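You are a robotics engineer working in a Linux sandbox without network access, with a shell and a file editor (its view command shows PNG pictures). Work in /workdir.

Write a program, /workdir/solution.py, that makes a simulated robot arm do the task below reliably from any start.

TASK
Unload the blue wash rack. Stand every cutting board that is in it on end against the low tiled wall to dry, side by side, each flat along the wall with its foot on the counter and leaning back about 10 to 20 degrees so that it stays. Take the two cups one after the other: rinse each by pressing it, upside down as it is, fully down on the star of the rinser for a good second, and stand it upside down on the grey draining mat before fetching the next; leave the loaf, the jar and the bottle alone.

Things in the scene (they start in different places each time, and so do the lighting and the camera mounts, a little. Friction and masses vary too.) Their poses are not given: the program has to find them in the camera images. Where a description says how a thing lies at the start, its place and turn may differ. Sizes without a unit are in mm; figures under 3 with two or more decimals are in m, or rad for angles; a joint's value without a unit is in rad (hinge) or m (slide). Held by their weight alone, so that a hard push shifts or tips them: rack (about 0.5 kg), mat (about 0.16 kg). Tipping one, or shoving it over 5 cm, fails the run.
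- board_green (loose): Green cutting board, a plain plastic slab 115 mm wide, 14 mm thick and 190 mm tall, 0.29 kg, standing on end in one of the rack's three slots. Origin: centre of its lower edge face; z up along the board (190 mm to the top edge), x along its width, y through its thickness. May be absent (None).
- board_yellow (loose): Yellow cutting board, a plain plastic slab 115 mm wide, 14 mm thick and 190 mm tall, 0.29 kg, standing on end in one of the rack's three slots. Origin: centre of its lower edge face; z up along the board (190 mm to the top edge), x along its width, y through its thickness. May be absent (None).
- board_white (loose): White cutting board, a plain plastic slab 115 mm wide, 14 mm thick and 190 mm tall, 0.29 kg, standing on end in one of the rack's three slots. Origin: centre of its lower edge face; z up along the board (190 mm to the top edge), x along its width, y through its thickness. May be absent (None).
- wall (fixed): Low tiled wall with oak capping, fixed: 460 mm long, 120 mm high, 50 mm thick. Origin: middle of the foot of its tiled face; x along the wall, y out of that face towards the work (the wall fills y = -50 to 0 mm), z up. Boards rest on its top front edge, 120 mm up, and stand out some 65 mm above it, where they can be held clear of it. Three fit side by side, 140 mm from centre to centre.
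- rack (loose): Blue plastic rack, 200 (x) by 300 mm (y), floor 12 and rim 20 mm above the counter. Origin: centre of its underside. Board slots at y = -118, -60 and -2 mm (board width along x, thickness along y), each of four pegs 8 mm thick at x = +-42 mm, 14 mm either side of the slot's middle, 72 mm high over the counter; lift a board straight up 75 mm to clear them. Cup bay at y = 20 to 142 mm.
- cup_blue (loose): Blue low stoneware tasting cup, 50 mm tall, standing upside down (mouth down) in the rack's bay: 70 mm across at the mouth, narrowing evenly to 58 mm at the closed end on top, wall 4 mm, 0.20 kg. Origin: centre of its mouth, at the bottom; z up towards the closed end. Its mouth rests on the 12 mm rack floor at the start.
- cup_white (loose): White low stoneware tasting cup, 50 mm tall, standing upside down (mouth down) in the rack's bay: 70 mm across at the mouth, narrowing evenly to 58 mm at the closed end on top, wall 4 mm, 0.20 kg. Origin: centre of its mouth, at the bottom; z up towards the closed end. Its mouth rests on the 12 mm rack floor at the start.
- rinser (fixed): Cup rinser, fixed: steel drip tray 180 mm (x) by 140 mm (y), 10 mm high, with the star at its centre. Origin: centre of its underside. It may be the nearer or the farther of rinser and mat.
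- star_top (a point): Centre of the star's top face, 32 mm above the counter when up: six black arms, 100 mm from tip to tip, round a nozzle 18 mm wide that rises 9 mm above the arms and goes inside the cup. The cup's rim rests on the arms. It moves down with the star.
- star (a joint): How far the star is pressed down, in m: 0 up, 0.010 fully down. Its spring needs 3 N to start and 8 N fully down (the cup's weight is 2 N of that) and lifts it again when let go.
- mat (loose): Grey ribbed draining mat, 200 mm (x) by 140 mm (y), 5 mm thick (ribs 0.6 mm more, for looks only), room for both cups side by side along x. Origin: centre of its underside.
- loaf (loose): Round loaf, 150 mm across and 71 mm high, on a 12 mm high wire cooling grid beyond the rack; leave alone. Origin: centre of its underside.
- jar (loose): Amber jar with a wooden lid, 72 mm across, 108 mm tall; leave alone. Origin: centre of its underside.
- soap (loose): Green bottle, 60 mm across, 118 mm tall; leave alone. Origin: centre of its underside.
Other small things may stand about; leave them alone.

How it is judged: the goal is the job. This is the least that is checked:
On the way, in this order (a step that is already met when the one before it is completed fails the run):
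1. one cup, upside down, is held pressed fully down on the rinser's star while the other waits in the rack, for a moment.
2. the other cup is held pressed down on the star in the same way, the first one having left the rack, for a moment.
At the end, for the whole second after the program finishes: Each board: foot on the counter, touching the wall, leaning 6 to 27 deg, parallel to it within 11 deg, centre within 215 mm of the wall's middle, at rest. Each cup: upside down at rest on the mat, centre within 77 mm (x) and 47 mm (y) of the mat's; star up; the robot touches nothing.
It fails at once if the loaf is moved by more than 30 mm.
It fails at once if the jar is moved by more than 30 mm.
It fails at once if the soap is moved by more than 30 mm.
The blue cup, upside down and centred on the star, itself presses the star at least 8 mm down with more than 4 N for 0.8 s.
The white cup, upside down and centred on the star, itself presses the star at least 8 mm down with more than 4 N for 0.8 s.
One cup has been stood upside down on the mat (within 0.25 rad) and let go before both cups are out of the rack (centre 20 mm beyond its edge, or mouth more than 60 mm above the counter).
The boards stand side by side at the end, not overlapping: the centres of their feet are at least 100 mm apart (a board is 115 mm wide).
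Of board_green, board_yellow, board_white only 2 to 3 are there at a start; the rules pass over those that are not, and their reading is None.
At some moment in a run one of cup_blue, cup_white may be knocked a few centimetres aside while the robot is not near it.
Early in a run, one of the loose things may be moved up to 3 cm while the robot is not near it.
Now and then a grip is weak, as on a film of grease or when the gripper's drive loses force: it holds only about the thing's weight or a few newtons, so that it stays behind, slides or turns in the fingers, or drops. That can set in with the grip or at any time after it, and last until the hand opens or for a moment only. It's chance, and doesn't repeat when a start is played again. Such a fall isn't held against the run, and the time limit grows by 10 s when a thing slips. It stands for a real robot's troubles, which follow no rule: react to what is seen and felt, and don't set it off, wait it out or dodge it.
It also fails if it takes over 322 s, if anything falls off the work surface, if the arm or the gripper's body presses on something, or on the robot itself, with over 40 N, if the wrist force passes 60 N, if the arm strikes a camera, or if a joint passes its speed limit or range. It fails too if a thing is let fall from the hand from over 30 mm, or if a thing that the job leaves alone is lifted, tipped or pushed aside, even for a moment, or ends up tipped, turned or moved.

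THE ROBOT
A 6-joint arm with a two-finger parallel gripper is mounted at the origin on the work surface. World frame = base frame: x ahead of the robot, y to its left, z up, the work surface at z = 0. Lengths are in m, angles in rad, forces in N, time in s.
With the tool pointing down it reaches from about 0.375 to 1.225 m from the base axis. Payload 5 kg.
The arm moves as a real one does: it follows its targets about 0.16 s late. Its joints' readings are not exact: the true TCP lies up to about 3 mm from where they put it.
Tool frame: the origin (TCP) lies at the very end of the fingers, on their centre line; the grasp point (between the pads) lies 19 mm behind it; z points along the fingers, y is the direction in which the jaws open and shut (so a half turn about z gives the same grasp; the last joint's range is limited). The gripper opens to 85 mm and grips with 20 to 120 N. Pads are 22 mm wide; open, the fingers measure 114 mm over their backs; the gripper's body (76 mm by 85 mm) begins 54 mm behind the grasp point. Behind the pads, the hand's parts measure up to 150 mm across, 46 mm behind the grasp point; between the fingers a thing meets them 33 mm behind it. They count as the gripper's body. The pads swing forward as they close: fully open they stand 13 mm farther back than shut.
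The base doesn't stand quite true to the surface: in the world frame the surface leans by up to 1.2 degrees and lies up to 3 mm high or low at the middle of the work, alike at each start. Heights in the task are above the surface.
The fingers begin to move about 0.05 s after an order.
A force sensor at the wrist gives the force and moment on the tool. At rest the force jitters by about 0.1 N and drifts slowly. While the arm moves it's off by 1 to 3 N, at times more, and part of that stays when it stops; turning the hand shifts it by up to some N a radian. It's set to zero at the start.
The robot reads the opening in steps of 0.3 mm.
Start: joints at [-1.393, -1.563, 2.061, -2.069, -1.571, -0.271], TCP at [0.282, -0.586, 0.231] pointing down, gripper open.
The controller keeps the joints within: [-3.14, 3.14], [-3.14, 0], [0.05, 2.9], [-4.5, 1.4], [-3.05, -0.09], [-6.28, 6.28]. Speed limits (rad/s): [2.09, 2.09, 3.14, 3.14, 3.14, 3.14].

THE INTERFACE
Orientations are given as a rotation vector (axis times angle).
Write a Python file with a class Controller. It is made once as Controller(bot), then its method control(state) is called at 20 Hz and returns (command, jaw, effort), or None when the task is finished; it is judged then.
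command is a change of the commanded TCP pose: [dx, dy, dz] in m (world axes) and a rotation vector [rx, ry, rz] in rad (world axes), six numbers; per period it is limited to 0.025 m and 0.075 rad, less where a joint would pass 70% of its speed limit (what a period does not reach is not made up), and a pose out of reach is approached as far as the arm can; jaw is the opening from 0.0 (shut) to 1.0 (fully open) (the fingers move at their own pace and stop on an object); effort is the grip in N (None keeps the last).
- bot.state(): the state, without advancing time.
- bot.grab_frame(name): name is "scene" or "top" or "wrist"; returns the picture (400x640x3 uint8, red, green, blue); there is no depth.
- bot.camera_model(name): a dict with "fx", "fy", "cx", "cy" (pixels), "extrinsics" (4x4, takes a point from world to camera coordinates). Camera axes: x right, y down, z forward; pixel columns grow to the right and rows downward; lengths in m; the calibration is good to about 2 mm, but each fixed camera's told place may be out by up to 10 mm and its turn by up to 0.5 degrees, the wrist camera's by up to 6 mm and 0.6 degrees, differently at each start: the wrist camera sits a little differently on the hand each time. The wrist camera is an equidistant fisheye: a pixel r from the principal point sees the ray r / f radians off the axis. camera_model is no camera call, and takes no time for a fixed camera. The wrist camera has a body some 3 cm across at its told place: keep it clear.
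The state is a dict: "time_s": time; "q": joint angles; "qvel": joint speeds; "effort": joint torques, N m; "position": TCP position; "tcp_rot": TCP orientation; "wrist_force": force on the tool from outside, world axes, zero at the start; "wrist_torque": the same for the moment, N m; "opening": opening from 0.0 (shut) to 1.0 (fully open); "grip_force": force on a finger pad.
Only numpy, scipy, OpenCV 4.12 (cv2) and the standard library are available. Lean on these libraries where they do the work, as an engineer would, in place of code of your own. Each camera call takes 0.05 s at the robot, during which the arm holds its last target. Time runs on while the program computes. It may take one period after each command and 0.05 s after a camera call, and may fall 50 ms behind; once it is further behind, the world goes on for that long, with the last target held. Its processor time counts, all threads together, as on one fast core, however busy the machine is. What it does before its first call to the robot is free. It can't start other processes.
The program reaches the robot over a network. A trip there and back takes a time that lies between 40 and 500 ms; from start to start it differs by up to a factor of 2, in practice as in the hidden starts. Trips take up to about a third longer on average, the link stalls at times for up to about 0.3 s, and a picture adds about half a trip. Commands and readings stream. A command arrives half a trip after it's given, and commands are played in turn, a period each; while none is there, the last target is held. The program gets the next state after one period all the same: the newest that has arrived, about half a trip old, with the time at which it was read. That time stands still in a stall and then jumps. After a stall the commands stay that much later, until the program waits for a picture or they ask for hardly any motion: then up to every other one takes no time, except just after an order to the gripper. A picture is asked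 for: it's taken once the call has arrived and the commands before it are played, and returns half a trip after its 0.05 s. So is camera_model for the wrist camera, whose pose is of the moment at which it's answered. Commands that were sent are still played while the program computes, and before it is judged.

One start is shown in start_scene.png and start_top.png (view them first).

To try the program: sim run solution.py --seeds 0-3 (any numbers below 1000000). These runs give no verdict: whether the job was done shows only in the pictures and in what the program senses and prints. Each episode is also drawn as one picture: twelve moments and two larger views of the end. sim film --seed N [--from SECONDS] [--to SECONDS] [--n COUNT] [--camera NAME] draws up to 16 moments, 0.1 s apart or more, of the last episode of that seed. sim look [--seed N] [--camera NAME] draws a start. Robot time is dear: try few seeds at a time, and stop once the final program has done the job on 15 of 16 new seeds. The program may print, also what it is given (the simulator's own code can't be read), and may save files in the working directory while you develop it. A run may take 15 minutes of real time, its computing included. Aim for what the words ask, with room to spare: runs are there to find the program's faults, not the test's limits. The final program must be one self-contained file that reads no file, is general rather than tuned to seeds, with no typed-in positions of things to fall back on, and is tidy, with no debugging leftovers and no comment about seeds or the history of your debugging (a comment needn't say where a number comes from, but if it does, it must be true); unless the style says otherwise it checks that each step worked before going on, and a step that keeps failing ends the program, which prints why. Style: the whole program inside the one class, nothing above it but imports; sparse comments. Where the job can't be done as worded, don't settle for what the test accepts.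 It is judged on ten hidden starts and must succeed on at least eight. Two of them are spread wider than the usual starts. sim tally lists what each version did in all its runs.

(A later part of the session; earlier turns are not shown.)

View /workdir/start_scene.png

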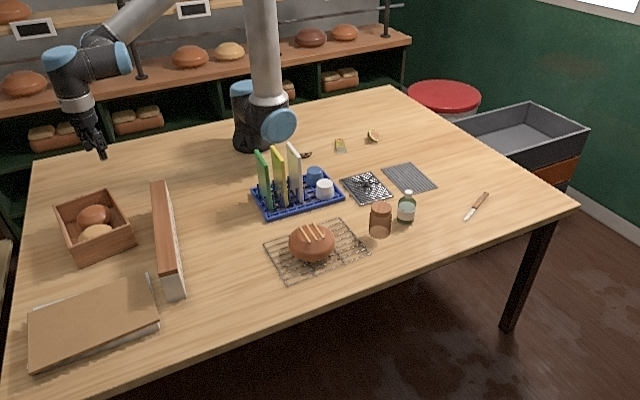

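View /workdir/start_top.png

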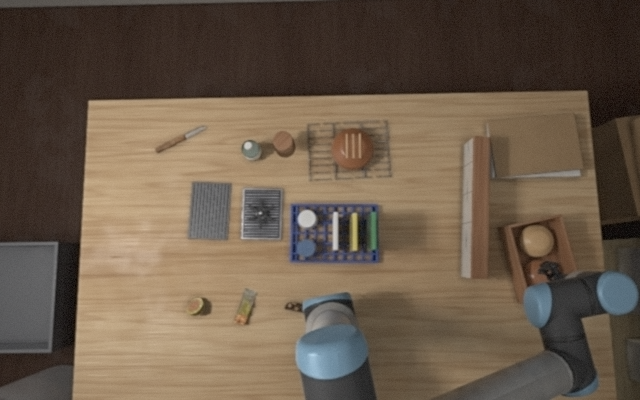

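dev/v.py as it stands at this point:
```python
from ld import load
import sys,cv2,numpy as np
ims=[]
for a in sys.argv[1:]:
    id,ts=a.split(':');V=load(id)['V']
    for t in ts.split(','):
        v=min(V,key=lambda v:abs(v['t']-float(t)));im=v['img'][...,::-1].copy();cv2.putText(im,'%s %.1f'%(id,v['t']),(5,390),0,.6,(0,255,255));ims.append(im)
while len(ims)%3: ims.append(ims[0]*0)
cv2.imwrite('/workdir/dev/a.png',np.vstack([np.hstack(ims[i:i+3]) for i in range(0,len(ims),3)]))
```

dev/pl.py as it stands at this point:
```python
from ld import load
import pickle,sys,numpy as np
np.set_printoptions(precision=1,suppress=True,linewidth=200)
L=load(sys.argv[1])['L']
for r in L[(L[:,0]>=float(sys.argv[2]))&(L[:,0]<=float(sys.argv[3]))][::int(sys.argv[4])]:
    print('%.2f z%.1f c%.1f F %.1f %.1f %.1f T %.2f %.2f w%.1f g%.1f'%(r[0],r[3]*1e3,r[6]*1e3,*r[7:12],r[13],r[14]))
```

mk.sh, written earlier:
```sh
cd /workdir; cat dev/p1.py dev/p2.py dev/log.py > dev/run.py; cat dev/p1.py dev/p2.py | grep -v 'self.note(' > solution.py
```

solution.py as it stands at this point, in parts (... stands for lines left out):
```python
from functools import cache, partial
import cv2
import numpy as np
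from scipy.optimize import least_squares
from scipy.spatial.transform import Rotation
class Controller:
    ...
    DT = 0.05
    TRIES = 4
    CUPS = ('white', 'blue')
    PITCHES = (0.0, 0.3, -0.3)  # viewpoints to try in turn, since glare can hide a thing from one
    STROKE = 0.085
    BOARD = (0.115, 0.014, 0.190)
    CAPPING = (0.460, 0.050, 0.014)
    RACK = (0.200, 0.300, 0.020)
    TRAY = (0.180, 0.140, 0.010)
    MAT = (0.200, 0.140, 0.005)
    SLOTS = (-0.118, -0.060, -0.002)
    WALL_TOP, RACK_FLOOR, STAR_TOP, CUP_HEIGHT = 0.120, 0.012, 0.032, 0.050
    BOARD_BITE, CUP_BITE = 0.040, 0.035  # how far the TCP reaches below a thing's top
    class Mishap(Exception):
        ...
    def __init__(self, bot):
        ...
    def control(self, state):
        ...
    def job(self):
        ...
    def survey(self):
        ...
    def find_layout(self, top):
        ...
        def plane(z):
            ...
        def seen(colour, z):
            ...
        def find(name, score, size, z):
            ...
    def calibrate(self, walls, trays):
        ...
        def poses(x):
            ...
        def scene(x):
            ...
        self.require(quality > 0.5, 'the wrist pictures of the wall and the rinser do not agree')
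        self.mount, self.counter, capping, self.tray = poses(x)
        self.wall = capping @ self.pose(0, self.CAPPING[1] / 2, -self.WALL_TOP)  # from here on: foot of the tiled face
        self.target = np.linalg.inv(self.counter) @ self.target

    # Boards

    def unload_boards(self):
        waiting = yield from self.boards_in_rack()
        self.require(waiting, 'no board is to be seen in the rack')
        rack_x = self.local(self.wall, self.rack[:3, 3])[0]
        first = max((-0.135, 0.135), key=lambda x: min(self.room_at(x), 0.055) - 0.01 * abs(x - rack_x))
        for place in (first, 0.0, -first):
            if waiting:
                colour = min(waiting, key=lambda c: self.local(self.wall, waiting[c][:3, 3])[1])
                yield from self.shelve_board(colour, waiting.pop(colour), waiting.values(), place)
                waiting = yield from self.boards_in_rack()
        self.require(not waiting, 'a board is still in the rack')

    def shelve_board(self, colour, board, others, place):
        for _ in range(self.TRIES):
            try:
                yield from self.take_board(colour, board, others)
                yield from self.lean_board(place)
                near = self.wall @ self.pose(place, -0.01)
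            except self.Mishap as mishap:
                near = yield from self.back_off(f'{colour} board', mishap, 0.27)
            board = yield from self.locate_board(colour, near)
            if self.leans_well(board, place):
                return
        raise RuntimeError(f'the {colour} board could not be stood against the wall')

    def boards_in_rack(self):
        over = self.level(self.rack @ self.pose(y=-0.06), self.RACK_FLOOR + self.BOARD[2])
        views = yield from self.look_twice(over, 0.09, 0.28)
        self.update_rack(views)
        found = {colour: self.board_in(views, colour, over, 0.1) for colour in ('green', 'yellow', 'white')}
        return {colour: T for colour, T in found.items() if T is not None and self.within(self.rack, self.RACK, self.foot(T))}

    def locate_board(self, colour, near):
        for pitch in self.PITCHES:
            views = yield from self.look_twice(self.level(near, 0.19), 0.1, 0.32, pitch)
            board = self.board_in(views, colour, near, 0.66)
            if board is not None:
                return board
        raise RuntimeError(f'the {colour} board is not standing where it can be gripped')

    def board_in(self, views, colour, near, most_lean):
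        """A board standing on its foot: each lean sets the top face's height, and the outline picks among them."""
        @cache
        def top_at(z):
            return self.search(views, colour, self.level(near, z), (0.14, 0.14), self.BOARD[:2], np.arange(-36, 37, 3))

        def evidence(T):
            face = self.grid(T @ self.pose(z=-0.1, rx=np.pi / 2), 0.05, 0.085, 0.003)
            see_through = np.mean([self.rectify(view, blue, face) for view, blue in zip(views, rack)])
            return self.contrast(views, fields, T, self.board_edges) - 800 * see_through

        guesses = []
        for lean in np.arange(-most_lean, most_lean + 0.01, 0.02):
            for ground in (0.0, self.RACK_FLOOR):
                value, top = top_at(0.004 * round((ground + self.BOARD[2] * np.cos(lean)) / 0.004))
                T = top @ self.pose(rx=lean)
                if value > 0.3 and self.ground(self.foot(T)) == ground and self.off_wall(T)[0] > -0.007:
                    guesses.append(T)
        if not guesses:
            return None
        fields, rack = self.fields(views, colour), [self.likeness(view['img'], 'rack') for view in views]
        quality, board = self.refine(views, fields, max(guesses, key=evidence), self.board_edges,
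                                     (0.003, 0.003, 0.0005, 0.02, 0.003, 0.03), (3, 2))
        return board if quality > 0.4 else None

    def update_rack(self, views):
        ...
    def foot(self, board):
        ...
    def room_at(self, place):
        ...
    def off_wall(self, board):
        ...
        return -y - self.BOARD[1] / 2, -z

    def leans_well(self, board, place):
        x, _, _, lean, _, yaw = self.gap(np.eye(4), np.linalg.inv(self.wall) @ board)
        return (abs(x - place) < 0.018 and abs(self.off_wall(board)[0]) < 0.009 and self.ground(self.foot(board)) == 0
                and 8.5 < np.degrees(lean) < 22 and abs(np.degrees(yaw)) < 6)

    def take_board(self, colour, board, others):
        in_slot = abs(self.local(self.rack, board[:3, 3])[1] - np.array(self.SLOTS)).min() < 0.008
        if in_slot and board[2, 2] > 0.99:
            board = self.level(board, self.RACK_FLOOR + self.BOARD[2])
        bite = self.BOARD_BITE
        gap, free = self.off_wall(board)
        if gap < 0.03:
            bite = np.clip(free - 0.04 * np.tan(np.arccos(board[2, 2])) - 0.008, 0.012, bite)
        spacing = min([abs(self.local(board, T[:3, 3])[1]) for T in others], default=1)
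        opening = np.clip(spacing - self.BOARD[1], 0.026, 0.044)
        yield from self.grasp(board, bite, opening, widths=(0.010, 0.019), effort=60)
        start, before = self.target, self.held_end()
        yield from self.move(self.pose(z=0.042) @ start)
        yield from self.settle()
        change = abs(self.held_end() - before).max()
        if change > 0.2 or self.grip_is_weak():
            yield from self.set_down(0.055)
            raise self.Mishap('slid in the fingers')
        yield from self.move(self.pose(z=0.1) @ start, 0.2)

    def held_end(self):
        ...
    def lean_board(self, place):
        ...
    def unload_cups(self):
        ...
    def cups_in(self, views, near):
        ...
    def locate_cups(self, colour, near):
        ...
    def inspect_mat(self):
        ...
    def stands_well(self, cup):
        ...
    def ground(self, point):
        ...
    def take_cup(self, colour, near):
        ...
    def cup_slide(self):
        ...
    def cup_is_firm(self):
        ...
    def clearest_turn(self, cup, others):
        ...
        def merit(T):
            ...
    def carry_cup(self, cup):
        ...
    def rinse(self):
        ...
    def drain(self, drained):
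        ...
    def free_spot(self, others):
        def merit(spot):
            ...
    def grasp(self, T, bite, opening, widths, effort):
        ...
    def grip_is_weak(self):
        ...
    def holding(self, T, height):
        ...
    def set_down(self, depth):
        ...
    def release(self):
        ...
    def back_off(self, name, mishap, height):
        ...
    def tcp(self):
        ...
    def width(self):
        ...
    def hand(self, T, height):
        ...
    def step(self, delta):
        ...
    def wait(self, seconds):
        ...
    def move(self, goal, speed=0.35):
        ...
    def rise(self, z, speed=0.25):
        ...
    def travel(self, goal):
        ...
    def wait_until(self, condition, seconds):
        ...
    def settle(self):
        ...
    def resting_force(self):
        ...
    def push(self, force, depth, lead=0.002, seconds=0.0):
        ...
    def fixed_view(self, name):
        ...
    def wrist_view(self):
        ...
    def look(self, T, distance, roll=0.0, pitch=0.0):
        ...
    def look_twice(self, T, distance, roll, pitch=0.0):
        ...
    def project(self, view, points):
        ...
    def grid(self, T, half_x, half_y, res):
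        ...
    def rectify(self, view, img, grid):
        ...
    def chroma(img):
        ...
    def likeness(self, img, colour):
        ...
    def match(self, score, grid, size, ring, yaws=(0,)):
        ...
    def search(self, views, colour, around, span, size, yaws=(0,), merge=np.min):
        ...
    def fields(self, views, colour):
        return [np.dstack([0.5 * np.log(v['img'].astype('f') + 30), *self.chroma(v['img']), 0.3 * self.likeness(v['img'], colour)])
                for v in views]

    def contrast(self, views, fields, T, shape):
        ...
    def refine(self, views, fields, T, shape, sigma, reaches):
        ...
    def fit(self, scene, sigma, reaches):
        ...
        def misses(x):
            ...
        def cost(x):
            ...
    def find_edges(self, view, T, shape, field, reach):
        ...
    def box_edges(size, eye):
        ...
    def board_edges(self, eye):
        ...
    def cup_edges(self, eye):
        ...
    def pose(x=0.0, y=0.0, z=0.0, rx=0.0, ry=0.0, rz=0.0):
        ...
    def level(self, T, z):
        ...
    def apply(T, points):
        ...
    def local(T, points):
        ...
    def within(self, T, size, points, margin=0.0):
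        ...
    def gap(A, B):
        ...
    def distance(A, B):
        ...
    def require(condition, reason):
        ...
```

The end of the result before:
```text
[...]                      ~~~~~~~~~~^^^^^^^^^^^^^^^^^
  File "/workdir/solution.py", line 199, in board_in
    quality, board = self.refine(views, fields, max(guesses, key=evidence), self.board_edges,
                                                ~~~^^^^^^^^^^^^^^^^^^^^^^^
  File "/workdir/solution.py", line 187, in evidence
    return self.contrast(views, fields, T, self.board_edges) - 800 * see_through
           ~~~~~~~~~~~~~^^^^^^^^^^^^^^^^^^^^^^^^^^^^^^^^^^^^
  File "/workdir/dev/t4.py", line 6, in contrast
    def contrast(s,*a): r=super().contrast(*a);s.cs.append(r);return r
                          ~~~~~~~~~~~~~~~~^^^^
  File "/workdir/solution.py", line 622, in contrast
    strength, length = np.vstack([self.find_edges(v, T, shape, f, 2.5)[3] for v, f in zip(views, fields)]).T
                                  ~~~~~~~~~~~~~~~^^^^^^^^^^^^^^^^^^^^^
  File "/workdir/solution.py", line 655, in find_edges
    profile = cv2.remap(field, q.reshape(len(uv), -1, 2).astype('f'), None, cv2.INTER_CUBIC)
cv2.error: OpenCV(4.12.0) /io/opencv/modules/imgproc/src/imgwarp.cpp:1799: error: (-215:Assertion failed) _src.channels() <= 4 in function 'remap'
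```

```bash
cd /workdir; sed -i "s/0.5 \* np.log(v\['img'\].astype('f') + 30), \*self/0.8 * np.log(v['img'].mean(2, dtype='f') + 30), *self/" dev/p2.py; sh dev/mk.sh; wc solution.py; python3 dev/t4.py 546364 778221 677308 870640 728022 796578 648922 | cut -c1-135
```

```text
  724  4034 35353 solution.py
546364 26.0083 green rack v0.92 q0.67 c208.0/182.2 [  0.9 202.9 199. ] [-2.   0.1 -4.4] foot 9.1 off 192.5 1.0s [ -13.4 -118.7]
546364 26.0083 yellow rack v0.86 q0.56 c138.9/131.1 [ 15.1 256.5 199.4] [ 1.2 -0.2 -4. ] foot 9.5 off 250.5 1.1s [ -3.2 -64.2]
546364 43.0583 green WALL v0.94 q0.77 c102.0/16.3 [138.5  -9.7 180.6] [16.9  0.1  0.1] foot -1.2 off 1.4 0.8s 
546364 47.65 green none 0.23 0.00
546364 47.65 yellow rack v0.88 q0.64 c187.6/179.8 [ 15.5 259.1 199.3] [ 0.4 -0.1 -4.3] foot 9.3 off 251.9 1.0s [ -3.  -59.6]
546364 64.7833 yellow WALL v0.87 q0.76 c208.6/11.8 [  3.1 -12.  180.2] [16.9 -0.1 -0.6] foot -1.6 off -1.0 0.8s 
546364 68.375 green none 0.27 0.00
546364 68.375 yellow none 0.41 0.00
546364 75.8417 [('blue', [], 0.2, 1.3), ('white', [], 0.4, 0.4)] [0.79, 0.86] [0.73, 0.92]
546364 105.8583 [('white', [], 1.1, 1.1)] [0.79, 0.48] [0.91, 0.38]
546364 109.3583 [('blue', [], 0.2, 1.4)] [0.26, 0.86] [0.76]
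546364 141.4167 [('white', [], 1.2, 0.9), ('blue', [], 1.2, 0.8)] [0.78, 0.74] [0.92, 0.85]
778221 23.275 green rack v0.92 q0.64 c211.0/179.2 [ 96.3 173.4 199.5] [ 0.1 -0.3 -1.8] foot 9.5 off 166.4 1.0s [-12.6 -60.3]
778221 23.275 white rack v0.87 q0.80 c213.9/208.8 [109.6 114.2 200. ] [ 4.5  0.  -1.5] foot 10.5 off 113.1 1.0s [   2.4 -119. ]
778221 38.975 white WALL v0.95 q0.86 c210.6/46.5 [134.8  -8.9 184.3] [13.3 -0.  -0.5] foot -0.6 off -0.9 0.9s 
778221 42.3333 green rack v0.94 q0.67 c214.3/204.2 [ 94.4 173.7 198.9] [ 0.1 -0.2 -1.2] foot 8.9 off 166.8 1.0s [-14.5 -60. ]
778221 42.3333 white none 0.34 0.20
778221 59.725 green WALL v0.96 q0.91 c176.8/27.4 [  4.3 -11.2 182.1] [15.5 -0.2  0.2] foot -1.0 off -1.2 0.8s 
778221 68.7417 green WALL v0.60 q0.86 c67.8/0.0 [  4.1 -18.8 160.3] [31.9 -0.8  0.1] foot -1.0 off -1.7 0.8s 
778221 80.3 green WALL v0.59 q0.86 c79.2/37.3 [  3.2 -18.7 161.2] [31.9 -0.7 -0.4] foot -0.1 off -1.1 0.9s 
778221 91.8167 green WALL v0.59 q0.52 c70.3/1.4 [  3.  -17.3 154.5] [33.8 -0.4 -1.3] foot -3.4 off -2.2 0.9s 
677308 27.5 green rack v0.93 q0.77 c195.9/190.0 [-54.9 224.1 198.1] [-0.1  0.2  7.3] foot 8.1 off 215.2 1.0s [   6.  -119.9]
677308 27.5 yellow rack v0.86 q0.70 c183.6/181.7 [-66.  340.8 199.5] [0.5 0.  7.1] foot 9.5 off 332.0 1.0s [ 8.5 -2.7]
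677308 46.6417 green WALL v0.97 q0.93 c198.7/0.0 [-133.   -10.7  179.6] [15.7  0.1  0.3] foot -3.3 off -1.2 0.8s 
677308 50.8583 yellow rack v0.90 q0.75 c216.4/203.6 [-65.7 341.1 199.5] [0.4 0.  7. ] foot 9.5 off 332.1 0.9s [ 8.8 -2.4]
677308 69.325 yellow WALL v0.91 q0.94 c241.7/7.9 [  7.7 -11.5 180.6] [17.3 -0.1 -0.2] foot -0.8 off 0.1 0.8s 
677308 73.5083 yellow none 0.46 0.13
677308 81.7833 [('blue', [], -0.9, 0.1), ('white', [], -0.1, 0.4)] [0.79, 0.85] [0.76, 0.79]
677308 101.2333 [('white', [], 0.2, 0.7), ('blue', [], -1.6, 0.1)] [0.88, 0.87] [0.86, 0.81]
677308 130.0083 [('white', [], 1.4, 0.1)] [0.85, 0.45] [0.92, 0.29]
677308 134.0917 [('blue', [], -0.9, 0.1), ('white', [], 1.0, 1.6)] [0.52, 0.88] [0.77, 0.88]
677308 166.65 [('white', [], 1.3, 0.1), ('blue', [], 2.8, 1.3)] [0.85, 0.65] [0.92, 0.75]
870640 24.5417 green WALL v0.90 q0.67 c180.2/150.5 [120.4 178.9 199.9] [-0.4  0.1 -4.7] foot 9.9 off 170.7 1.1s 
870640 24.5417 yellow WALL v0.89 q0.64 c199.2/154.8 [134.2 293.3 199.9] [ 2.3 -0.1 -4.5] foot 10.0 off 288.4 1.0s 
870640 24.5417 white WALL v0.91 q0.80 c221.4/171.6 [127.9 235.8 200.5] [-0.1 -0.1 -4.2] foot 10.5 off 227.9 1.0s 
870640 45.3583 green WALL v0.94 q0.73 c203.8/27.1 [137.4  -7.3 184. ] [16.5  0.1  0.1] foot 1.8 off 4.2 0.8s 
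870640 54.225 green none 0.55 0.34
870640 64.225 green none 0.54 0.28
728022 25.175 green none 0.00 0.00
728022 25.175 yellow WALL v0.83 q0.69 c157.2/129.3 [-59.5 263.  199.6] [ 0.3 -0.2  3.2] foot 9.6 off 256.1 1.0s 
728022 25.175 white WALL v0.90 q0.64 c166.7/107.1 [-55.6 205.6 198.2] [ 1.  -0.   3.1] foot 8.2 off 199.7 0.9s 
728022 46.4333 white WALL v0.96 q0.88 c224.6/0.0 [-133.4  -10.6  181.6] [14.9 -0.2  0.1] foot -2.0 off -1.4 0.8s 
728022 51.0667 green none 0.00 0.00
728022 51.0667 yellow WALL v0.89 q0.70 c154.0/148.8 [-59.7 264.  198.6] [-0.  -0.1  2.9] foot 8.6 off 256.6 0.9s 
728022 51.0667 white none 0.17 0.00
728022 60.5333 yellow WALL v0.83 q0.68 c160.1/143.0 [-60.1 263.8 198.5] [ 0.  -0.1  3.5] foot 8.5 off 256.3 1.0s 
728022 81.6917 yellow WALL v0.90 q0.82 c197.0/16.6 [  0.3 -11.3 180.1] [15.9 -0.2 -0. ] foot -2.6 off -1.4 0.8s 
728022 86.3083 green none 0.00 0.00
728022 86.3083 yellow none 0.26 0.00
728022 86.3083 white none 0.16 0.00
728022 93.85 [('blue', [], -2.3, 0.3), ('white', [], -0.4, 0.6)] [0.8, 0.87] [0.79, 0.9]
728022 119.6917 [('white', [], -0.3, 0.6), ('blue', [], -4.2, 1.6)] [0.72, 0.49] [0.91, 0.85]
728022 123.0 [('blue', [], -2.4, 0.4), ('white', [], -0.7, 1.3)] [0.4, 0.87] [0.79, 0.87]
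728022 150.05 [('blue', [], -2.4, 1.3), ('white', [], -0.3, 0.7)] [0.71, 0.72] [0.87, 0.9]
796578 26.1667 green WALL v0.91 q0.54 c158.3/149.3 [ 15.9 132.7 198.8] [-0.4 -0.1  8.1] foot 8.8 off 123.8 0.9s 
796578 26.1667 yellow WALL v0.87 q0.42 c98.7/94.7 [ -7.1 244.4 200. ] [-2.3 -0.2  9.7] foot 10.1 off 230.5 1.0s 
796578 26.1667 white WALL v0.89 q0.80 c219.0/176.1 [ 10.3 190.5 198.7] [ 0.1 -0.   7.8] foot 8.7 off 181.8 1.0s 
796578 50.1833 green WALL v0.94 q0.56 c165.9/13.3 [137.7  -9.2 180.9] [15.5  0.2 -0.5] foot -2.2 off 0.4 0.8s 
796578 59.725 green WALL v0.58 q0.59 c-16.6/0.0 [138.9  -6.3 155.8] [35.7  0.1  0.7] foot 1.5 off 8.8 0.8s 
796578 70.0167 green WALL v0.56 q0.70 c-29.7/0.0 [142.1 -13.1 147.6] [39.1  0.3  1.4] foot 0.1 off 0.2 0.8s 
796578 93.7417 green WALL v0.94 q0.72 c176.5/2.5 [136.  -11.3 180. ] [18.8  0.2 -0.2] foot 0.1 off 1.7 0.7s 
796578 98.5583 green none 0.38 0.28
796578 98.5583 yellow WALL v0.89 q0.55 c111.6/91.6 [ -6.4 245.4 198.8] [1.4 0.1 7.7] foot 8.9 off 238.1 0.9s 
796578 98.5583 white WALL v0.92 q0.79 c222.7/181.9 [ 10.6 190.7 198.9] [ 0.  -0.   7.7] foot 8.9 off 182.0 1.0s 
796578 122.7583 white WALL v0.93 q0.69 c199.1/31.9 [  0.6  -9.9 182.2] [14.5 -0.1  0.1] foot -1.8 off -1.1 0.8s 
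796578 127.625 green none 0.38 0.23
796578 127.625 yellow WALL v0.89 q0.60 c135.9/115.7 [ -6.4 245.7 198.5] [ 1.3 -0.1  7.7] foot 8.5 off 238.1 1.0s 
796578 127.625 white none 0.35 0.30
796578 152.8667 yellow WALL v0.93 q0.74 c196.7/0.0 [-133.6  -10.5  183.1] [14.6 -0.1  0.2] foot -0.7 off -1.2 0.8s 
796578 157.8083 green none 0.38 0.30
796578 157.8083 yellow none 0.29 0.00
796578 157.8083 white none 0.36 0.21
796578 168.0333 [('blue', [], -3.8, 0.7), ('white', [], -0.3, 0.8)] [0.85, 0.88] [0.77, 0.93]
796578 195.95 [('white', [], -0.5, 1.0)] [0.83, 0.0] [0.92]
796578 200.6333 [('blue', [], -3.9, 0.8)] [0.22, 0.88] [0.75]
796578 233.8083 [('white', [], -0.5, 1.0), ('blue', [], -0.7, 1.8)] [0.83, 0.7] [0.92, 0.76]
796578 237.0667 [('white', [], -0.6, 1.0), ('blue', [], -0.1, 3.4)] [0.82, 0.68] [0.9, 0.8]
648922 23.575 green WALL v0.92 q0.65 c225.4/221.8 [ -7.  286.  200.2] [-4. -0. -1.] foot 10.7 off 272.6 1.0s 
648922 23.575 yellow WALL v0.83 q0.71 c240.5/205.0 [ -9.7 228.  199.9] [ 0.1 -0.1 -1.1] foot 9.9 off 221.1 1.0s 
648922 23.575 white WALL v0.80 q0.72 c263.7/251.1 [ -5.4 169.9 200.3] [ 3.1  0.  -0.8] foot 10.6 off 167.0 0.9s 
648922 45.6583 white WALL v0.83 q0.84 c215.0/0.9 [-132.3  -10.4  183.4] [15.2  0.1 -0.3] foot 0.0 off -0.4 0.7s 
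648922 50.1667 green WALL v0.93 q0.62 c192.0/182.2 [ -7.5 286.3 199.8] [-4.8 -0.1 -0.9] foot 10.5 off 271.5 1.0s 
648922 50.1667 yellow WALL v0.89 q0.64 c228.5/183.0 [ -8.3 228.1 200.5] [ 0.2  0.  -0.5] foot 10.5 off 221.3 1.0s 
648922 50.1667 white none 0.19 0.00
648922 71.975 yellow WALL v0.92 q0.81 c184.1/121.2 [  0.   -9.  185.2] [14.1 -0.3  0.3] foot 0.9 off 0.2 0.8s 
648922 76.5833 green WALL v0.93 q0.68 c213.2/179.7 [ -7.6 285.8 199.8] [-0.1  0.  -0.7] foot 9.8 off 278.6 1.0s 
648922 76.5833 yellow none 0.38 0.26
648922 76.5833 white none 0.19 0.00
648922 97.8583 green WALL v0.95 q0.67 c211.5/65.1 [136.1  -7.8 184.7] [12.5  0.1 -0.1] foot -0.8 off -0.7 0.8s 
648922 108.35 green none 0.54 0.28
```

```bash
cd /workdir; python3 - <<'E'
s=open('dev/p1.py').read()
def rep(a,b,new):
    global s
    i=s.index(a);j=s.index(b,i) if b else len(s);s=s[:i]+new+s[j:]
s=s.replace("return board if quality > 0.4 else None","return board if quality + value > 1.0 else None")
s=s.replace("guesses.append(T)","guesses.append((value, T))")
s=s.replace('''        quality, board = self.refine(views, fields, max(guesses, key=evidence), self.board_edges,
                                     (0.003, 0.003, 0.0005, 0.02, 0.003, 0.03), (3, 2))''','''        value, board = max(guesses, key=lambda guess: evidence(guess[1]))
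        quality, board = self.refine(views, fields, board, self.board_edges, (0.003, 0.003, 0.0005, 0.02, 0.003, 0.03), (3, 2))''')
rep("    def unload_boards","    def shelve_board",'''    def unload_boards(self):
        colours = ['green', 'yellow', 'white']
        waiting = yield from self.boards_in_rack(colours)
        self.require(waiting, 'no board is to be seen in the rack')
        rack_x = self.local(self.wall, self.rack[:3, 3])[0]
        first = max((-0.135, 0.135), key=lambda x: min(self.room_at(x), 0.055) - 0.01 * abs(x - rack_x))
        places = [first, 0.0, -first]
        while waiting:
            colour = min(waiting, key=lambda c: self.off_wall(waiting[c])[0])
            yield from self.shelve_board(colour, waiting.pop(colour), waiting.values(), places.pop(0))
            colours.remove(colour)
            if colours:
                waiting = yield from self.boards_in_rack(colours)

''')
rep("    def boards_in_rack","    def locate_board",'''    def boards_in_rack(self, colours):
        for pitch in self.PITCHES[:2]:
            over = self.level(self.rack @ self.pose(y=self.SLOTS[1]), self.RACK_FLOOR + self.BOARD[2])
            views = yield from self.look_twice(over, 0.09, 0.28, pitch)
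            self.update_rack(views)
            found = {colour: self.board_in(views, colour, over, 0.1) for colour in colours}
            found = {c: T for c, T in found.items() if T is not None and self.within(self.rack, self.RACK, self.foot(T))}
            if found:
                break
        return found

''')
s=s.replace("self.take_board(colour, board","self.take_board(board").replace("def take_board(self, colour, board","def take_board(self, board")
open('dev/p1.py','w').write(s)
E
sh dev/mk.sh; time sim run dev/run.py --seeds 10-17 > dev/o1.txt; grep -vE "grip 0.0(13|61)|room 0.[1]|crowded False|drawn" dev/o1.txt
```

```text
seed 10: ran (198.15 s, 6.38 s of it while the program computed)
  peaks (forces smoothed over 0.04 s; joint_speed as a share of its limit): {'wrist_N': 28.04, 'joint_speed': 0.54}
  printed:
    id 796578
    20.9 cal [ 3.4  0.2 -3.9  4.3  3.4  1.2] [  4.    9.7 -15.3] 0.9215
    32.6 lifted 0.05540821 [ 0.4 -1.4 -3.3] 58.9381
    45.0 set down after 40.8846
    50.4 placed [ 1.4  0.4 -2.1] [15.5 -0.5] 0.5799
    60.8 lifted 0.017038576 [ 0.4 -1.4 -2.8] 59.0092
    61.8 room 0.0895
    73.8 set down after 41.3285
    79.2 placed [-0.9  4.7 -2.6] [19.9 -0.1] 0.549
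    89.4 lifted 0.027333371 [ 0.5 -1.1 -2.8] 58.8608
    90.4 room 0.0883
    103.0 set down after 41.7622
    108.4 placed [-0.6 -0.9 -0.7] [14.8 -0.2] 0.7165
    119.9 cup white -0.404 0.7242
    125.0 set down after -0.1751
    white cup: slid in the fingers
    126.5 MISHAP
    136.8 cup white -0.8672 0.317
    151.6 star 1.2783 10.1804 22.8332 0.0012
    158.1 set down after 10.2474
    163.5 on mat [47.4  0.3 49.5] 0.9999
    168.3 cup blue -3.7594 0.7261
    183.1 star 1.055 10.3235 22.8034 0.0
    185.6 other 0.6934 [0. 0.]
    190.8 set down after 10.9064
    196.2 on mat [47.4  0.3 49.6] 0.9999
    196.2 on mat [-48.5   0.5  49.1] 0.9999
    Done: the boards lean on the wall and the rinsed cups stand on the mat.
seed 11: ran (183.77 s, 6.06 s of it while the program computed)
  peaks (forces smoothed over 0.04 s; joint_speed as a share of its limit): {'wrist_N': 25.92, 'joint_speed': 0.51}
  printed:
    id 648922
    18.9 cal [-2.8 -2.7 -2.3  3.1 -3.5  0.7] [  2.4  12.1 -11.3] 0.9752
    29.2 lifted 0.034689546 [ 0.9  0.5 -2.6] 58.6649
    40.9 set down after 42.0904
    46.0 placed [ 3.3 -0.4 -0.1] [15.2 -0.3] 0.8454
    55.9 lifted 0.0030335188 [ 0.9  0.3 -2.4] 58.8527
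    67.0 set down after 40.6981
    71.9 placed [0.3 0.  0.8] [14.1  0.2] 0.8222
    81.4 lifted 0.025996938 [ 0.8  0.5 -2.2] 59.1186
    92.4 set down after 39.4119
    97.3 placed [-2.7 -1.  -1. ] [12.3  0.1] 0.7268
    108.8 cup white 0.8119 0.0985
    white cup: slid in the fingers
    117.5 MISHAP
    127.1 cup white -0.0469 0.4646
    139.3 star 0.8776 10.1813 22.2121 0.0
    146.0 set down after 11.9988
    150.9 on mat [48.   0.1 49.1] 1.0
    155.3 cup blue -2.0437 1.9817
    169.3 star 0.0546 10.3219 22.0395 0.0012
    172.0 other 0.8466 [0.2 2. ]
    177.1 set down after 13.6691
    181.9 on mat [48.   0.2 49. ] 1.0
    181.9 on mat [-47.6   1.3  50.5] 1.0
    Done: the boards lean on the wall and the rinsed cups stand on the mat.
seed 12: ran (163.68 s, 5.75 s of it while the program computed)
  peaks (forces smoothed over 0.04 s; joint_speed as a share of its limit): {'wrist_N': 26.35, 'joint_speed': 0.54}
  printed:
    id 794670
    19.3 cal [-0.3  1.6  0.6 -0.9  3.8  1.7] [  4.2  10.  -12.8] 0.9074
    29.4 lifted 0.015851509 [ 0.4 -0.5 -3.2] 59.0071
    40.7 set down after 40.5753
    45.7 placed [-0.7  3.5 -1.4] [16.7  0. ] 0.5523
    55.4 lifted 0.024533708 [ 0.2 -0.2 -2.4] 58.7983
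    66.6 set down after 41.1878
    71.7 placed [0.2 2.  0.9] [14.3  0.3] 0.7113
    81.2 lifted 0.08186259 [ 0.3 -0.5 -3.1] 59.494
    82.0 room 1.0
    93.2 set down after 41.9149
    98.2 placed [ 0.1 -0.6 -1.8] [15.1  0.1] 0.9098
    108.9 cup white 0.0254 1.3214
    122.6 star 0.4583 10.503 26.7168 0.0012
    128.6 set down after 10.9545
    133.6 on mat [48.  -0.2 50.6] 1.0
    137.5 cup blue -0.852 1.2605
    150.6 star 0.81 10.4724 25.8192 0.0012
    152.7 other 0.7845 [0. 0.]
    157.1 set down after 11.1807
    161.9 on mat [46.  -0.3 50.6] 0.9999
    161.9 on mat [-50.2   1.3  52.1] 0.9998
    Done: the boards lean on the wall and the rinsed cups stand on the mat.
seed 13: ran (154.72 s, 5.13 s of it while the program computed)
  peaks (forces smoothed over 0.04 s; joint_speed as a share of its limit): {'wrist_N': 27.17, 'joint_speed': 0.53}
  printed:
    id 500402
    20.0 cal [-3.4  2.3 -0.4  0.1 -3.5  1. ] [  4.2   9.8 -14.8] 0.8863
    31.1 lifted 0.03959459 [ 0.6 -1.4 -2.7] 58.8032
    43.2 set down after 40.7917
    48.4 placed [-0.4  1.2 -1.2] [15.5 -0.1] 0.8144
    58.6 lifted 0.024591357 [ 0.3 -1.5 -2.8] 59.4409
    71.3 set down after 41.4304
    76.5 placed [ 0.4 -0.2 -0.4] [15.6 -0.3] 0.6209
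    95.4 cup white 0.2988 0.619
    110.5 star -0.3919 10.2615 28.2675 0.0
    117.0 set down after 10.8927
    122.1 on mat [47.5 -0.1 50.1] 1.0
    126.5 cup blue -2.4093 1.0284
    140.6 star 0.194 10.2509 27.3803 0.0012
    142.9 other 0.6724 [0. 0.]
    147.8 set down after 10.665
    152.8 on mat [47.5 -0.1 50.1] 1.0
    152.8 on mat [-48.4   1.2  50.8] 1.0
    Done: the boards lean on the wall and the rinsed cups stand on the mat.
seed 14: ran (163.46 s, 5.83 s of it while the program computed)
  peaks (forces smoothed over 0.04 s; joint_speed as a share of its limit): {'wrist_N': 25.25, 'joint_speed': 0.52}
  printed:
    id 490983
    18.9 cal [-3.  -2.1 -0.4 -1.8  5.8  0.8] [  2.6  13.1 -15.6] 0.9497
    29.3 lifted 0.002107028 [ 0.4  0.2 -2.4] 63.1608
    30.2 room 0.0985
    39.3 set down after 36.8031
    44.2 placed [-1.6  1.3  1. ] [15.4  0. ] 0.7861
    53.5 lifted 0.0046829917 [ 0.2 -0.  -3.1] 58.4015
    54.4 room 0.0984
    64.4 set down after 40.782
    69.4 placed [0.3 0.8 0.9] [15.2  0. ] 0.8789
    78.5 lifted 0.011690931 [ 0.3 -0.  -3.1] 58.6672
    79.4 room 1.0
    90.4 set down after 40.9174
    95.3 placed [-0.7 -2.1  0. ] [14.1  0.4] 0.8325
    106.9 cup white 0.7049 0.3992
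    120.0 star -0.2299 10.2092 26.6429 0.0012
    126.5 set down after 12.0655
    131.6 on mat [47.7  0.2 49.2] 1.0
    136.3 cup blue -1.5967 3.1445
    149.6 star -0.0093 10.2575 26.0468 0.0012
    152.1 other 0.7245 [0. 0.]
    156.9 set down after 12.2321
    161.6 on mat [47.7  0.2 49.3] 1.0
    161.6 on mat [-47.6   1.2  50.8] 1.0
    Done: the boards lean on the wall and the rinsed cups stand on the mat.
seed 15: ran (175.09 s, 5.21 s of it while the program computed)
  peaks (forces smoothed over 0.04 s; joint_speed as a share of its limit): {'wrist_N': 39.64, 'joint_speed': 0.49}
  printed:
    id 063627
    20.7 cal [ 4.7 -0.3  0.5  2.5  3.6  0.8] [  3.1  12.8 -14.7] 0.9868
    32.3 lifted 0.013851119 [-1.  -0.  -2.9] 58.4053
    33.3 room 0.0973
    44.1 set down after 40.2144
    49.2 placed [0.4 0.8 0.4] [13.8 -0.2] 0.7216
    59.1 lifted 0.01993861 [-1.   0.  -2.6] 59.0495
    60.0 room 0.0936
    71.0 set down after 40.5642
    76.4 placed [0.3 0.5 1.7] [15.5  0.5] 0.6856
    92.8 cup white 0.4673 0.7417
    108.4 star -1.1 9.9321 26.3776 0.0012
    115.1 set down after 11.7162
    120.5 on mat [48.   0.2 50.2] 1.0
    124.3 cup blue -2.1159 0.2085
    128.0 grip 0.0627 12.8066 [-0.6 -0.1  4. ]
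    blue cup: nothing firm was felt below it
    135.1 MISHAP
    141.1 on mat [47.9  0.2 50.3] 1.0
    144.9 cup blue -1.6499 1.5262
    160.6 star -1.1382 10.1927 25.7837 0.0
    162.8 other 0.7329 [ 2.  -0.2]
    168.1 set down after 12.5704
    173.2 on mat [48.   0.2 50.1] 1.0
    173.2 on mat [-47.2   0.6  52.4] 0.9999
    Done: the boards lean on the wall and the rinsed cups stand on the mat.
seed 16: stopped at 73.57 s: the force at the wrist passed 60 N (73.57 s, 3.84 s of it while the program computed)
  peaks (forces smoothed over 0.04 s; joint_speed as a share of its limit): {'wrist_N': 61.8, 'joint_speed': 0.47}
  printed:
    id 683424
    21.7 cal [ 0.7 -1.9 -0.5  3.9 -2.5  0.4] [  4.2   7.6 -11.5] 0.9504
    33.2 lifted 0.028076857 [ 1.5  1.2 -2.9] 59.5176
    34.2 room 0.3017
    47.3 set down after 42.2659
    52.6 placed [ 1.  -1.2 -2.4] [16.7 -0.4] 0.6373
    70.7 cup white -0.2587 0.3671
seed 17: ran (159.73 s, 4.84 s of it while the program computed)
  peaks (forces smoothed over 0.04 s; joint_speed as a share of its limit): {'wrist_N': 26.08, 'joint_speed': 0.5}
  printed:
    id 615788
    20.1 cal [-0.6  5.1  1.2  2.9 -0.2  0.5] [ 2.3  6.7 -9.9] 0.9249
    31.5 lifted 0.017215598 [-0.8 -0.8 -1.9] 59.3889
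    32.5 room 0.2623
    44.8 set down after 40.9101
    50.3 placed [ 1.6  1.4 -0.1] [14.9  1.2] 0.6572
    61.2 lifted 0.02709145 [-0.8 -0.5 -2.4] 59.8307
    62.2 room 0.2556
    75.0 set down after 42.1478
    80.3 placed [-0.   1.  -0.7] [15.4  0.1] 0.7861
    99.4 cup white 1.1915 0.5838
    114.2 star 2.2958 10.0693 21.4491 0.0012
    120.2 set down after 8.9015
    125.6 on mat [47.7 -1.5 52.5] 0.9999
    130.2 cup blue -1.4905 0.1909
    145.3 star 3.1263 10.2033 21.7259 0.0012
    147.6 other 0.8606 [0. 0.]
    152.4 set down after 8.9958
    157.7 on mat [47.7  0.1 52.7] 0.9999
    157.7 on mat [-47.7  -0.3  51.7] 1.0
    Done: the boards lean on the wall and the rinsed cups stand on the mat.
8 run

real	8m42.406s
user	0m0.022s
sys	0m0.014s
```

```bash
cd /workdir; python3 dev/t4.py 683424; python3 dev/v.py 683424:25.3,27.6,55.6,57.5,60,62; python3 dev/pl.py 063627 127.5 135.5 6; python3 dev/pl.py 648922 111.5 118 5
```

View /workdir/dev/a.png

```text
683424 27.4083 green WALL v0.86 q0.61 c122.5/113.3 [-53.2 340.7 198.4] [-0.   0.   5.6] foot 8.4 off 332.1 1.1s 
683424 27.4083 yellow none 0.07 0.00
683424 27.4083 white none 0.20 0.00
683424 52.5833 green WALL v0.87 q0.64 c189.2/48.9 [-134.   -11.8  179.6] [16.7  0.1 -0.4] foot -2.4 off -1.2 0.9s 
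683424 57.9583 yellow none 0.09 0.00
683424 57.9583 white none 0.19 0.00
683424 61.9917 yellow none 0.22 0.00
683424 61.9917 white none 0.19 0.00
683424 66.8167 [('white', [], -1.0, 0.7), ('blue', [], -0.5, 1.2)] [0.68, 0.6] [0.97, 0.85]
683424 70.7333 [('white', [], -0.3, 0.4), ('blue', [], -0.7, 0.8)] [0.84, 0.83] [0.9, 0.75]
127.54 z27.3 c27.0 F -4.7 1.3 13.8 T 0.32 0.99 w62.1 g24.6
127.85 z27.3 c27.0 F -0.6 -0.3 3.9 T -0.04 -0.21 w62.7 g13.1
128.12 z27.3 c40.9 F -0.5 -0.1 4.3 T -0.02 -0.19 w62.7 g12.8
128.44 z32.8 c42.0 F -1.3 -0.3 1.4 T -0.08 0.01 w61.8 g7.7
128.73 z41.8 c42.0 F -1.2 -0.1 2.4 T -0.06 -0.01 w59.3 g12.8
129.04 z42.1 c40.6 F -1.0 -0.3 2.1 T -0.11 -0.06 w59.3 g12.8
129.36 z41.5 c39.5 F -1.6 0.6 5.4 T 0.16 0.02 w59.3 g15.6
129.66 z40.3 c38.3 F -1.2 0.4 4.4 T 0.15 0.01 w59.6 g12.8
129.95 z39.0 c37.0 F -1.4 0.8 4.3 T 0.16 0.01 w59.9 g12.8
130.24 z37.9 c35.9 F -1.3 0.8 4.3 T 0.18 -0.00 w60.1 g12.8
130.55 z36.7 c34.7 F -1.2 0.9 4.3 T 0.21 -0.00 w60.4 g12.8
130.83 z35.5 c33.5 F -1.0 0.4 4.1 T 0.18 0.00 w60.7 g12.8
131.15 z34.5 c32.5 F -1.2 0.9 4.6 T 0.18 0.00 w61.0 g12.8
131.44 z33.2 c31.2 F -1.2 0.6 4.4 T 0.18 -0.00 w61.3 g12.8
131.75 z31.9 c29.9 F -1.1 0.6 4.6 T 0.15 0.00 w61.6 g12.8
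132.03 z30.9 c28.9 F -1.0 0.6 4.3 T 0.15 0.00 w61.8 g12.8
132.36 z29.6 c27.6 F -1.2 0.5 4.4 T 0.14 0.01 w62.1 g12.8
132.61 z28.6 c26.6 F -1.0 0.6 4.3 T 0.13 0.01 w62.4 g12.8
132.94 z27.3 c25.3 F -1.1 0.4 4.5 T 0.10 0.01 w62.7 g12.8
133.25 z26.0 c24.6 F -1.1 0.5 4.6 T 0.10 0.01 w63.0 g12.8
133.55 z25.3 c23.3 F -1.3 0.2 4.4 T 0.08 0.02 w63.0 g12.8
133.83 z24.1 c22.1 F -1.1 0.2 4.4 T 0.07 0.01 w63.3 g12.8
134.13 z22.9 c20.9 F -1.3 0.1 4.4 T 0.06 0.01 w63.5 g12.8
134.46 z21.4 c19.4 F -1.1 0.1 4.5 T 0.02 -0.00 w63.8 g12.8
134.76 z20.2 c18.2 F -1.3 0.1 4.3 T 0.02 -0.01 w64.4 g12.8
135.04 z18.9 c16.9 F -1.0 0.0 4.4 T 0.02 0.02 w64.4 g12.8
135.36 z17.6 c16.9 F -1.3 -0.0 4.1 T -0.01 0.01 w65.0 g12.8
111.53 z31.5 c27.0 F 0.9 0.5 0.2 T -0.02 0.03 w85.1 g0.0
111.78 z27.2 c27.0 F 0.9 0.4 0.3 T -0.02 0.04 w85.1 g0.0
112.01 z27.0 c27.0 F 0.8 0.4 0.2 T -0.01 0.03 w71.8 g0.0
112.27 z27.5 c27.0 F -3.7 -0.9 18.7 T -0.63 1.26 w61.6 g40.0
112.53 z27.7 c30.9 F -2.4 -0.9 14.2 T -0.58 0.88 w61.6 g40.5
112.77 z27.9 c42.0 F 1.8 -1.8 3.5 T -0.74 -0.33 w61.3 g42.4
113.03 z38.4 c42.0 F 1.1 0.6 -1.0 T -0.01 0.02 w61.3 g43.5
113.26 z41.8 c51.7 F 0.8 0.1 -1.5 T -0.03 0.03 w61.3 g43.5
113.53 z43.9 c85.3 F 1.0 0.5 -2.4 T -0.02 0.03 w59.3 g46.1
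113.78 z68.1 c95.0 F 1.0 0.2 -1.5 T -0.02 0.02 w59.3 g46.1
114.03 z92.2 c95.0 F 0.4 0.1 -0.9 T -0.13 0.05 w59.3 g46.1
114.28 z94.8 c95.0 F 0.6 -1.1 -1.7 T -0.15 0.05 w59.3 g46.1
114.53 z94.9 c95.0 F 0.9 0.6 -1.6 T -0.03 0.02 w59.3 g46.1
114.78 z95.0 c86.3 F 0.3 1.0 -1.8 T 0.12 0.01 w59.3 g46.1
115.03 z93.6 c73.0 F 1.3 1.1 -0.4 T 0.08 0.02 w59.3 g46.1
115.28 z77.4 c73.0 F 0.9 0.5 -2.4 T -0.02 0.01 w59.3 g46.1
115.53 z73.0 c73.0 F 0.7 0.3 -1.4 T -0.02 0.03 w59.3 g46.1
115.78 z72.9 c70.4 F 0.9 0.5 -1.3 T -0.03 0.04 w59.3 g46.1
116.03 z71.9 c67.4 F 0.9 0.4 -1.4 T -0.03 0.04 w59.3 g46.1
116.28 z68.8 c64.4 F 0.7 0.2 -1.3 T -0.03 0.01 w59.3 g46.1
116.53 z66.0 c61.5 F 0.9 0.1 -1.2 T -0.03 0.02 w59.3 g46.1
116.78 z63.0 c58.5 F 0.9 0.1 -1.4 T -0.03 0.03 w59.3 g46.1
117.03 z60.1 c55.6 F 0.7 0.5 -1.4 T -0.02 0.03 w59.3 g46.1
117.28 z57.0 c52.5 F 0.8 0.4 -1.4 T -0.02 0.03 w59.3 g46.1
117.53 z54.3 c56.6 F -0.2 -0.3 2.4 T -0.03 0.27 w59.3 g46.6
117.78 z55.2 c56.6 F 0.4 -0.0 1.6 T -0.09 0.11 w61.6 g1.0
```

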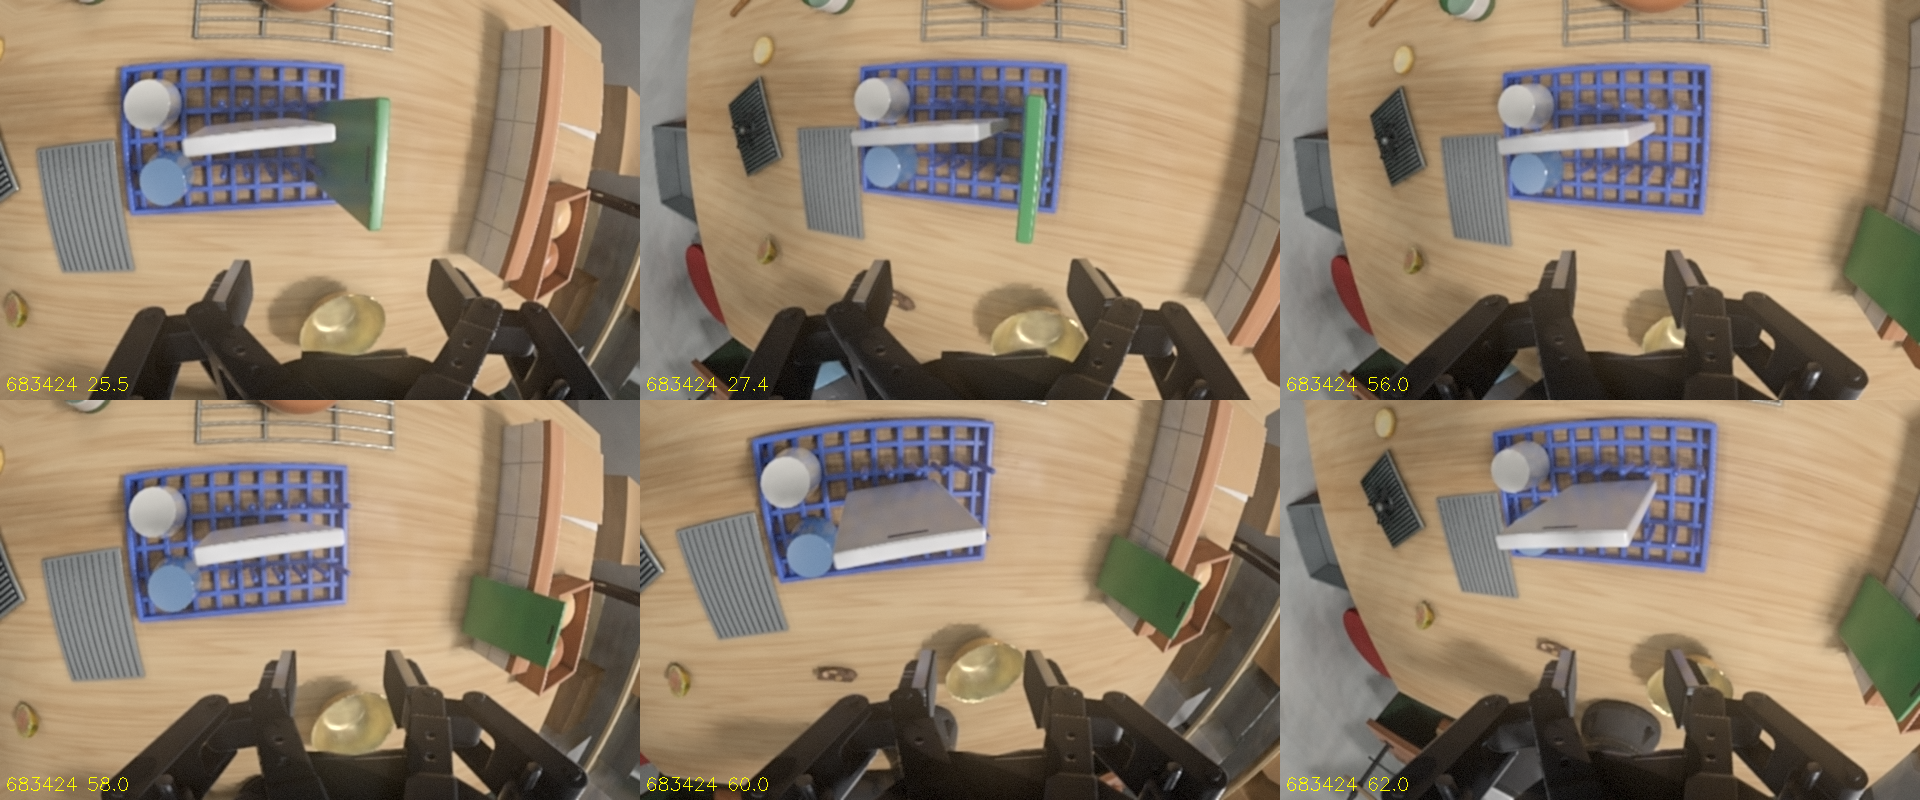

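```bash
cd /workdir; for i in $(seq 100 159); do sim look --seed $i --camera top >/dev/null; done; python3 - <<'E'
import cv2,numpy as np
ims=[]
for i in range(100,160):
    im=cv2.imread(f'pics/look_{i}.png');im=cv2.resize(im,(640,400))[110:310,150:500].copy();cv2.putText(im,str(i),(2,195),0,.5,(0,0,0));ims.append(im)
cv2.imwrite('dev/a.png',np.vstack([np.hstack(ims[i:i+6]) for i in range(0,60,6)]))
E
```

View /workdir/dev/a.png

```text
[ WARN:0@0.009] global loadsave.cpp:275 findDecoder imread_('pics/look_100.png'): can't open/read file: check file path/integrity
Traceback (most recent call last):
  File "<stdin>", line 4, in <module>
cv2.error: OpenCV(4.12.0) /io/opencv/modules/imgproc/src/resize.cpp:4208: error: (-215:Assertion failed) !ssize.empty() in function 'resize'
```

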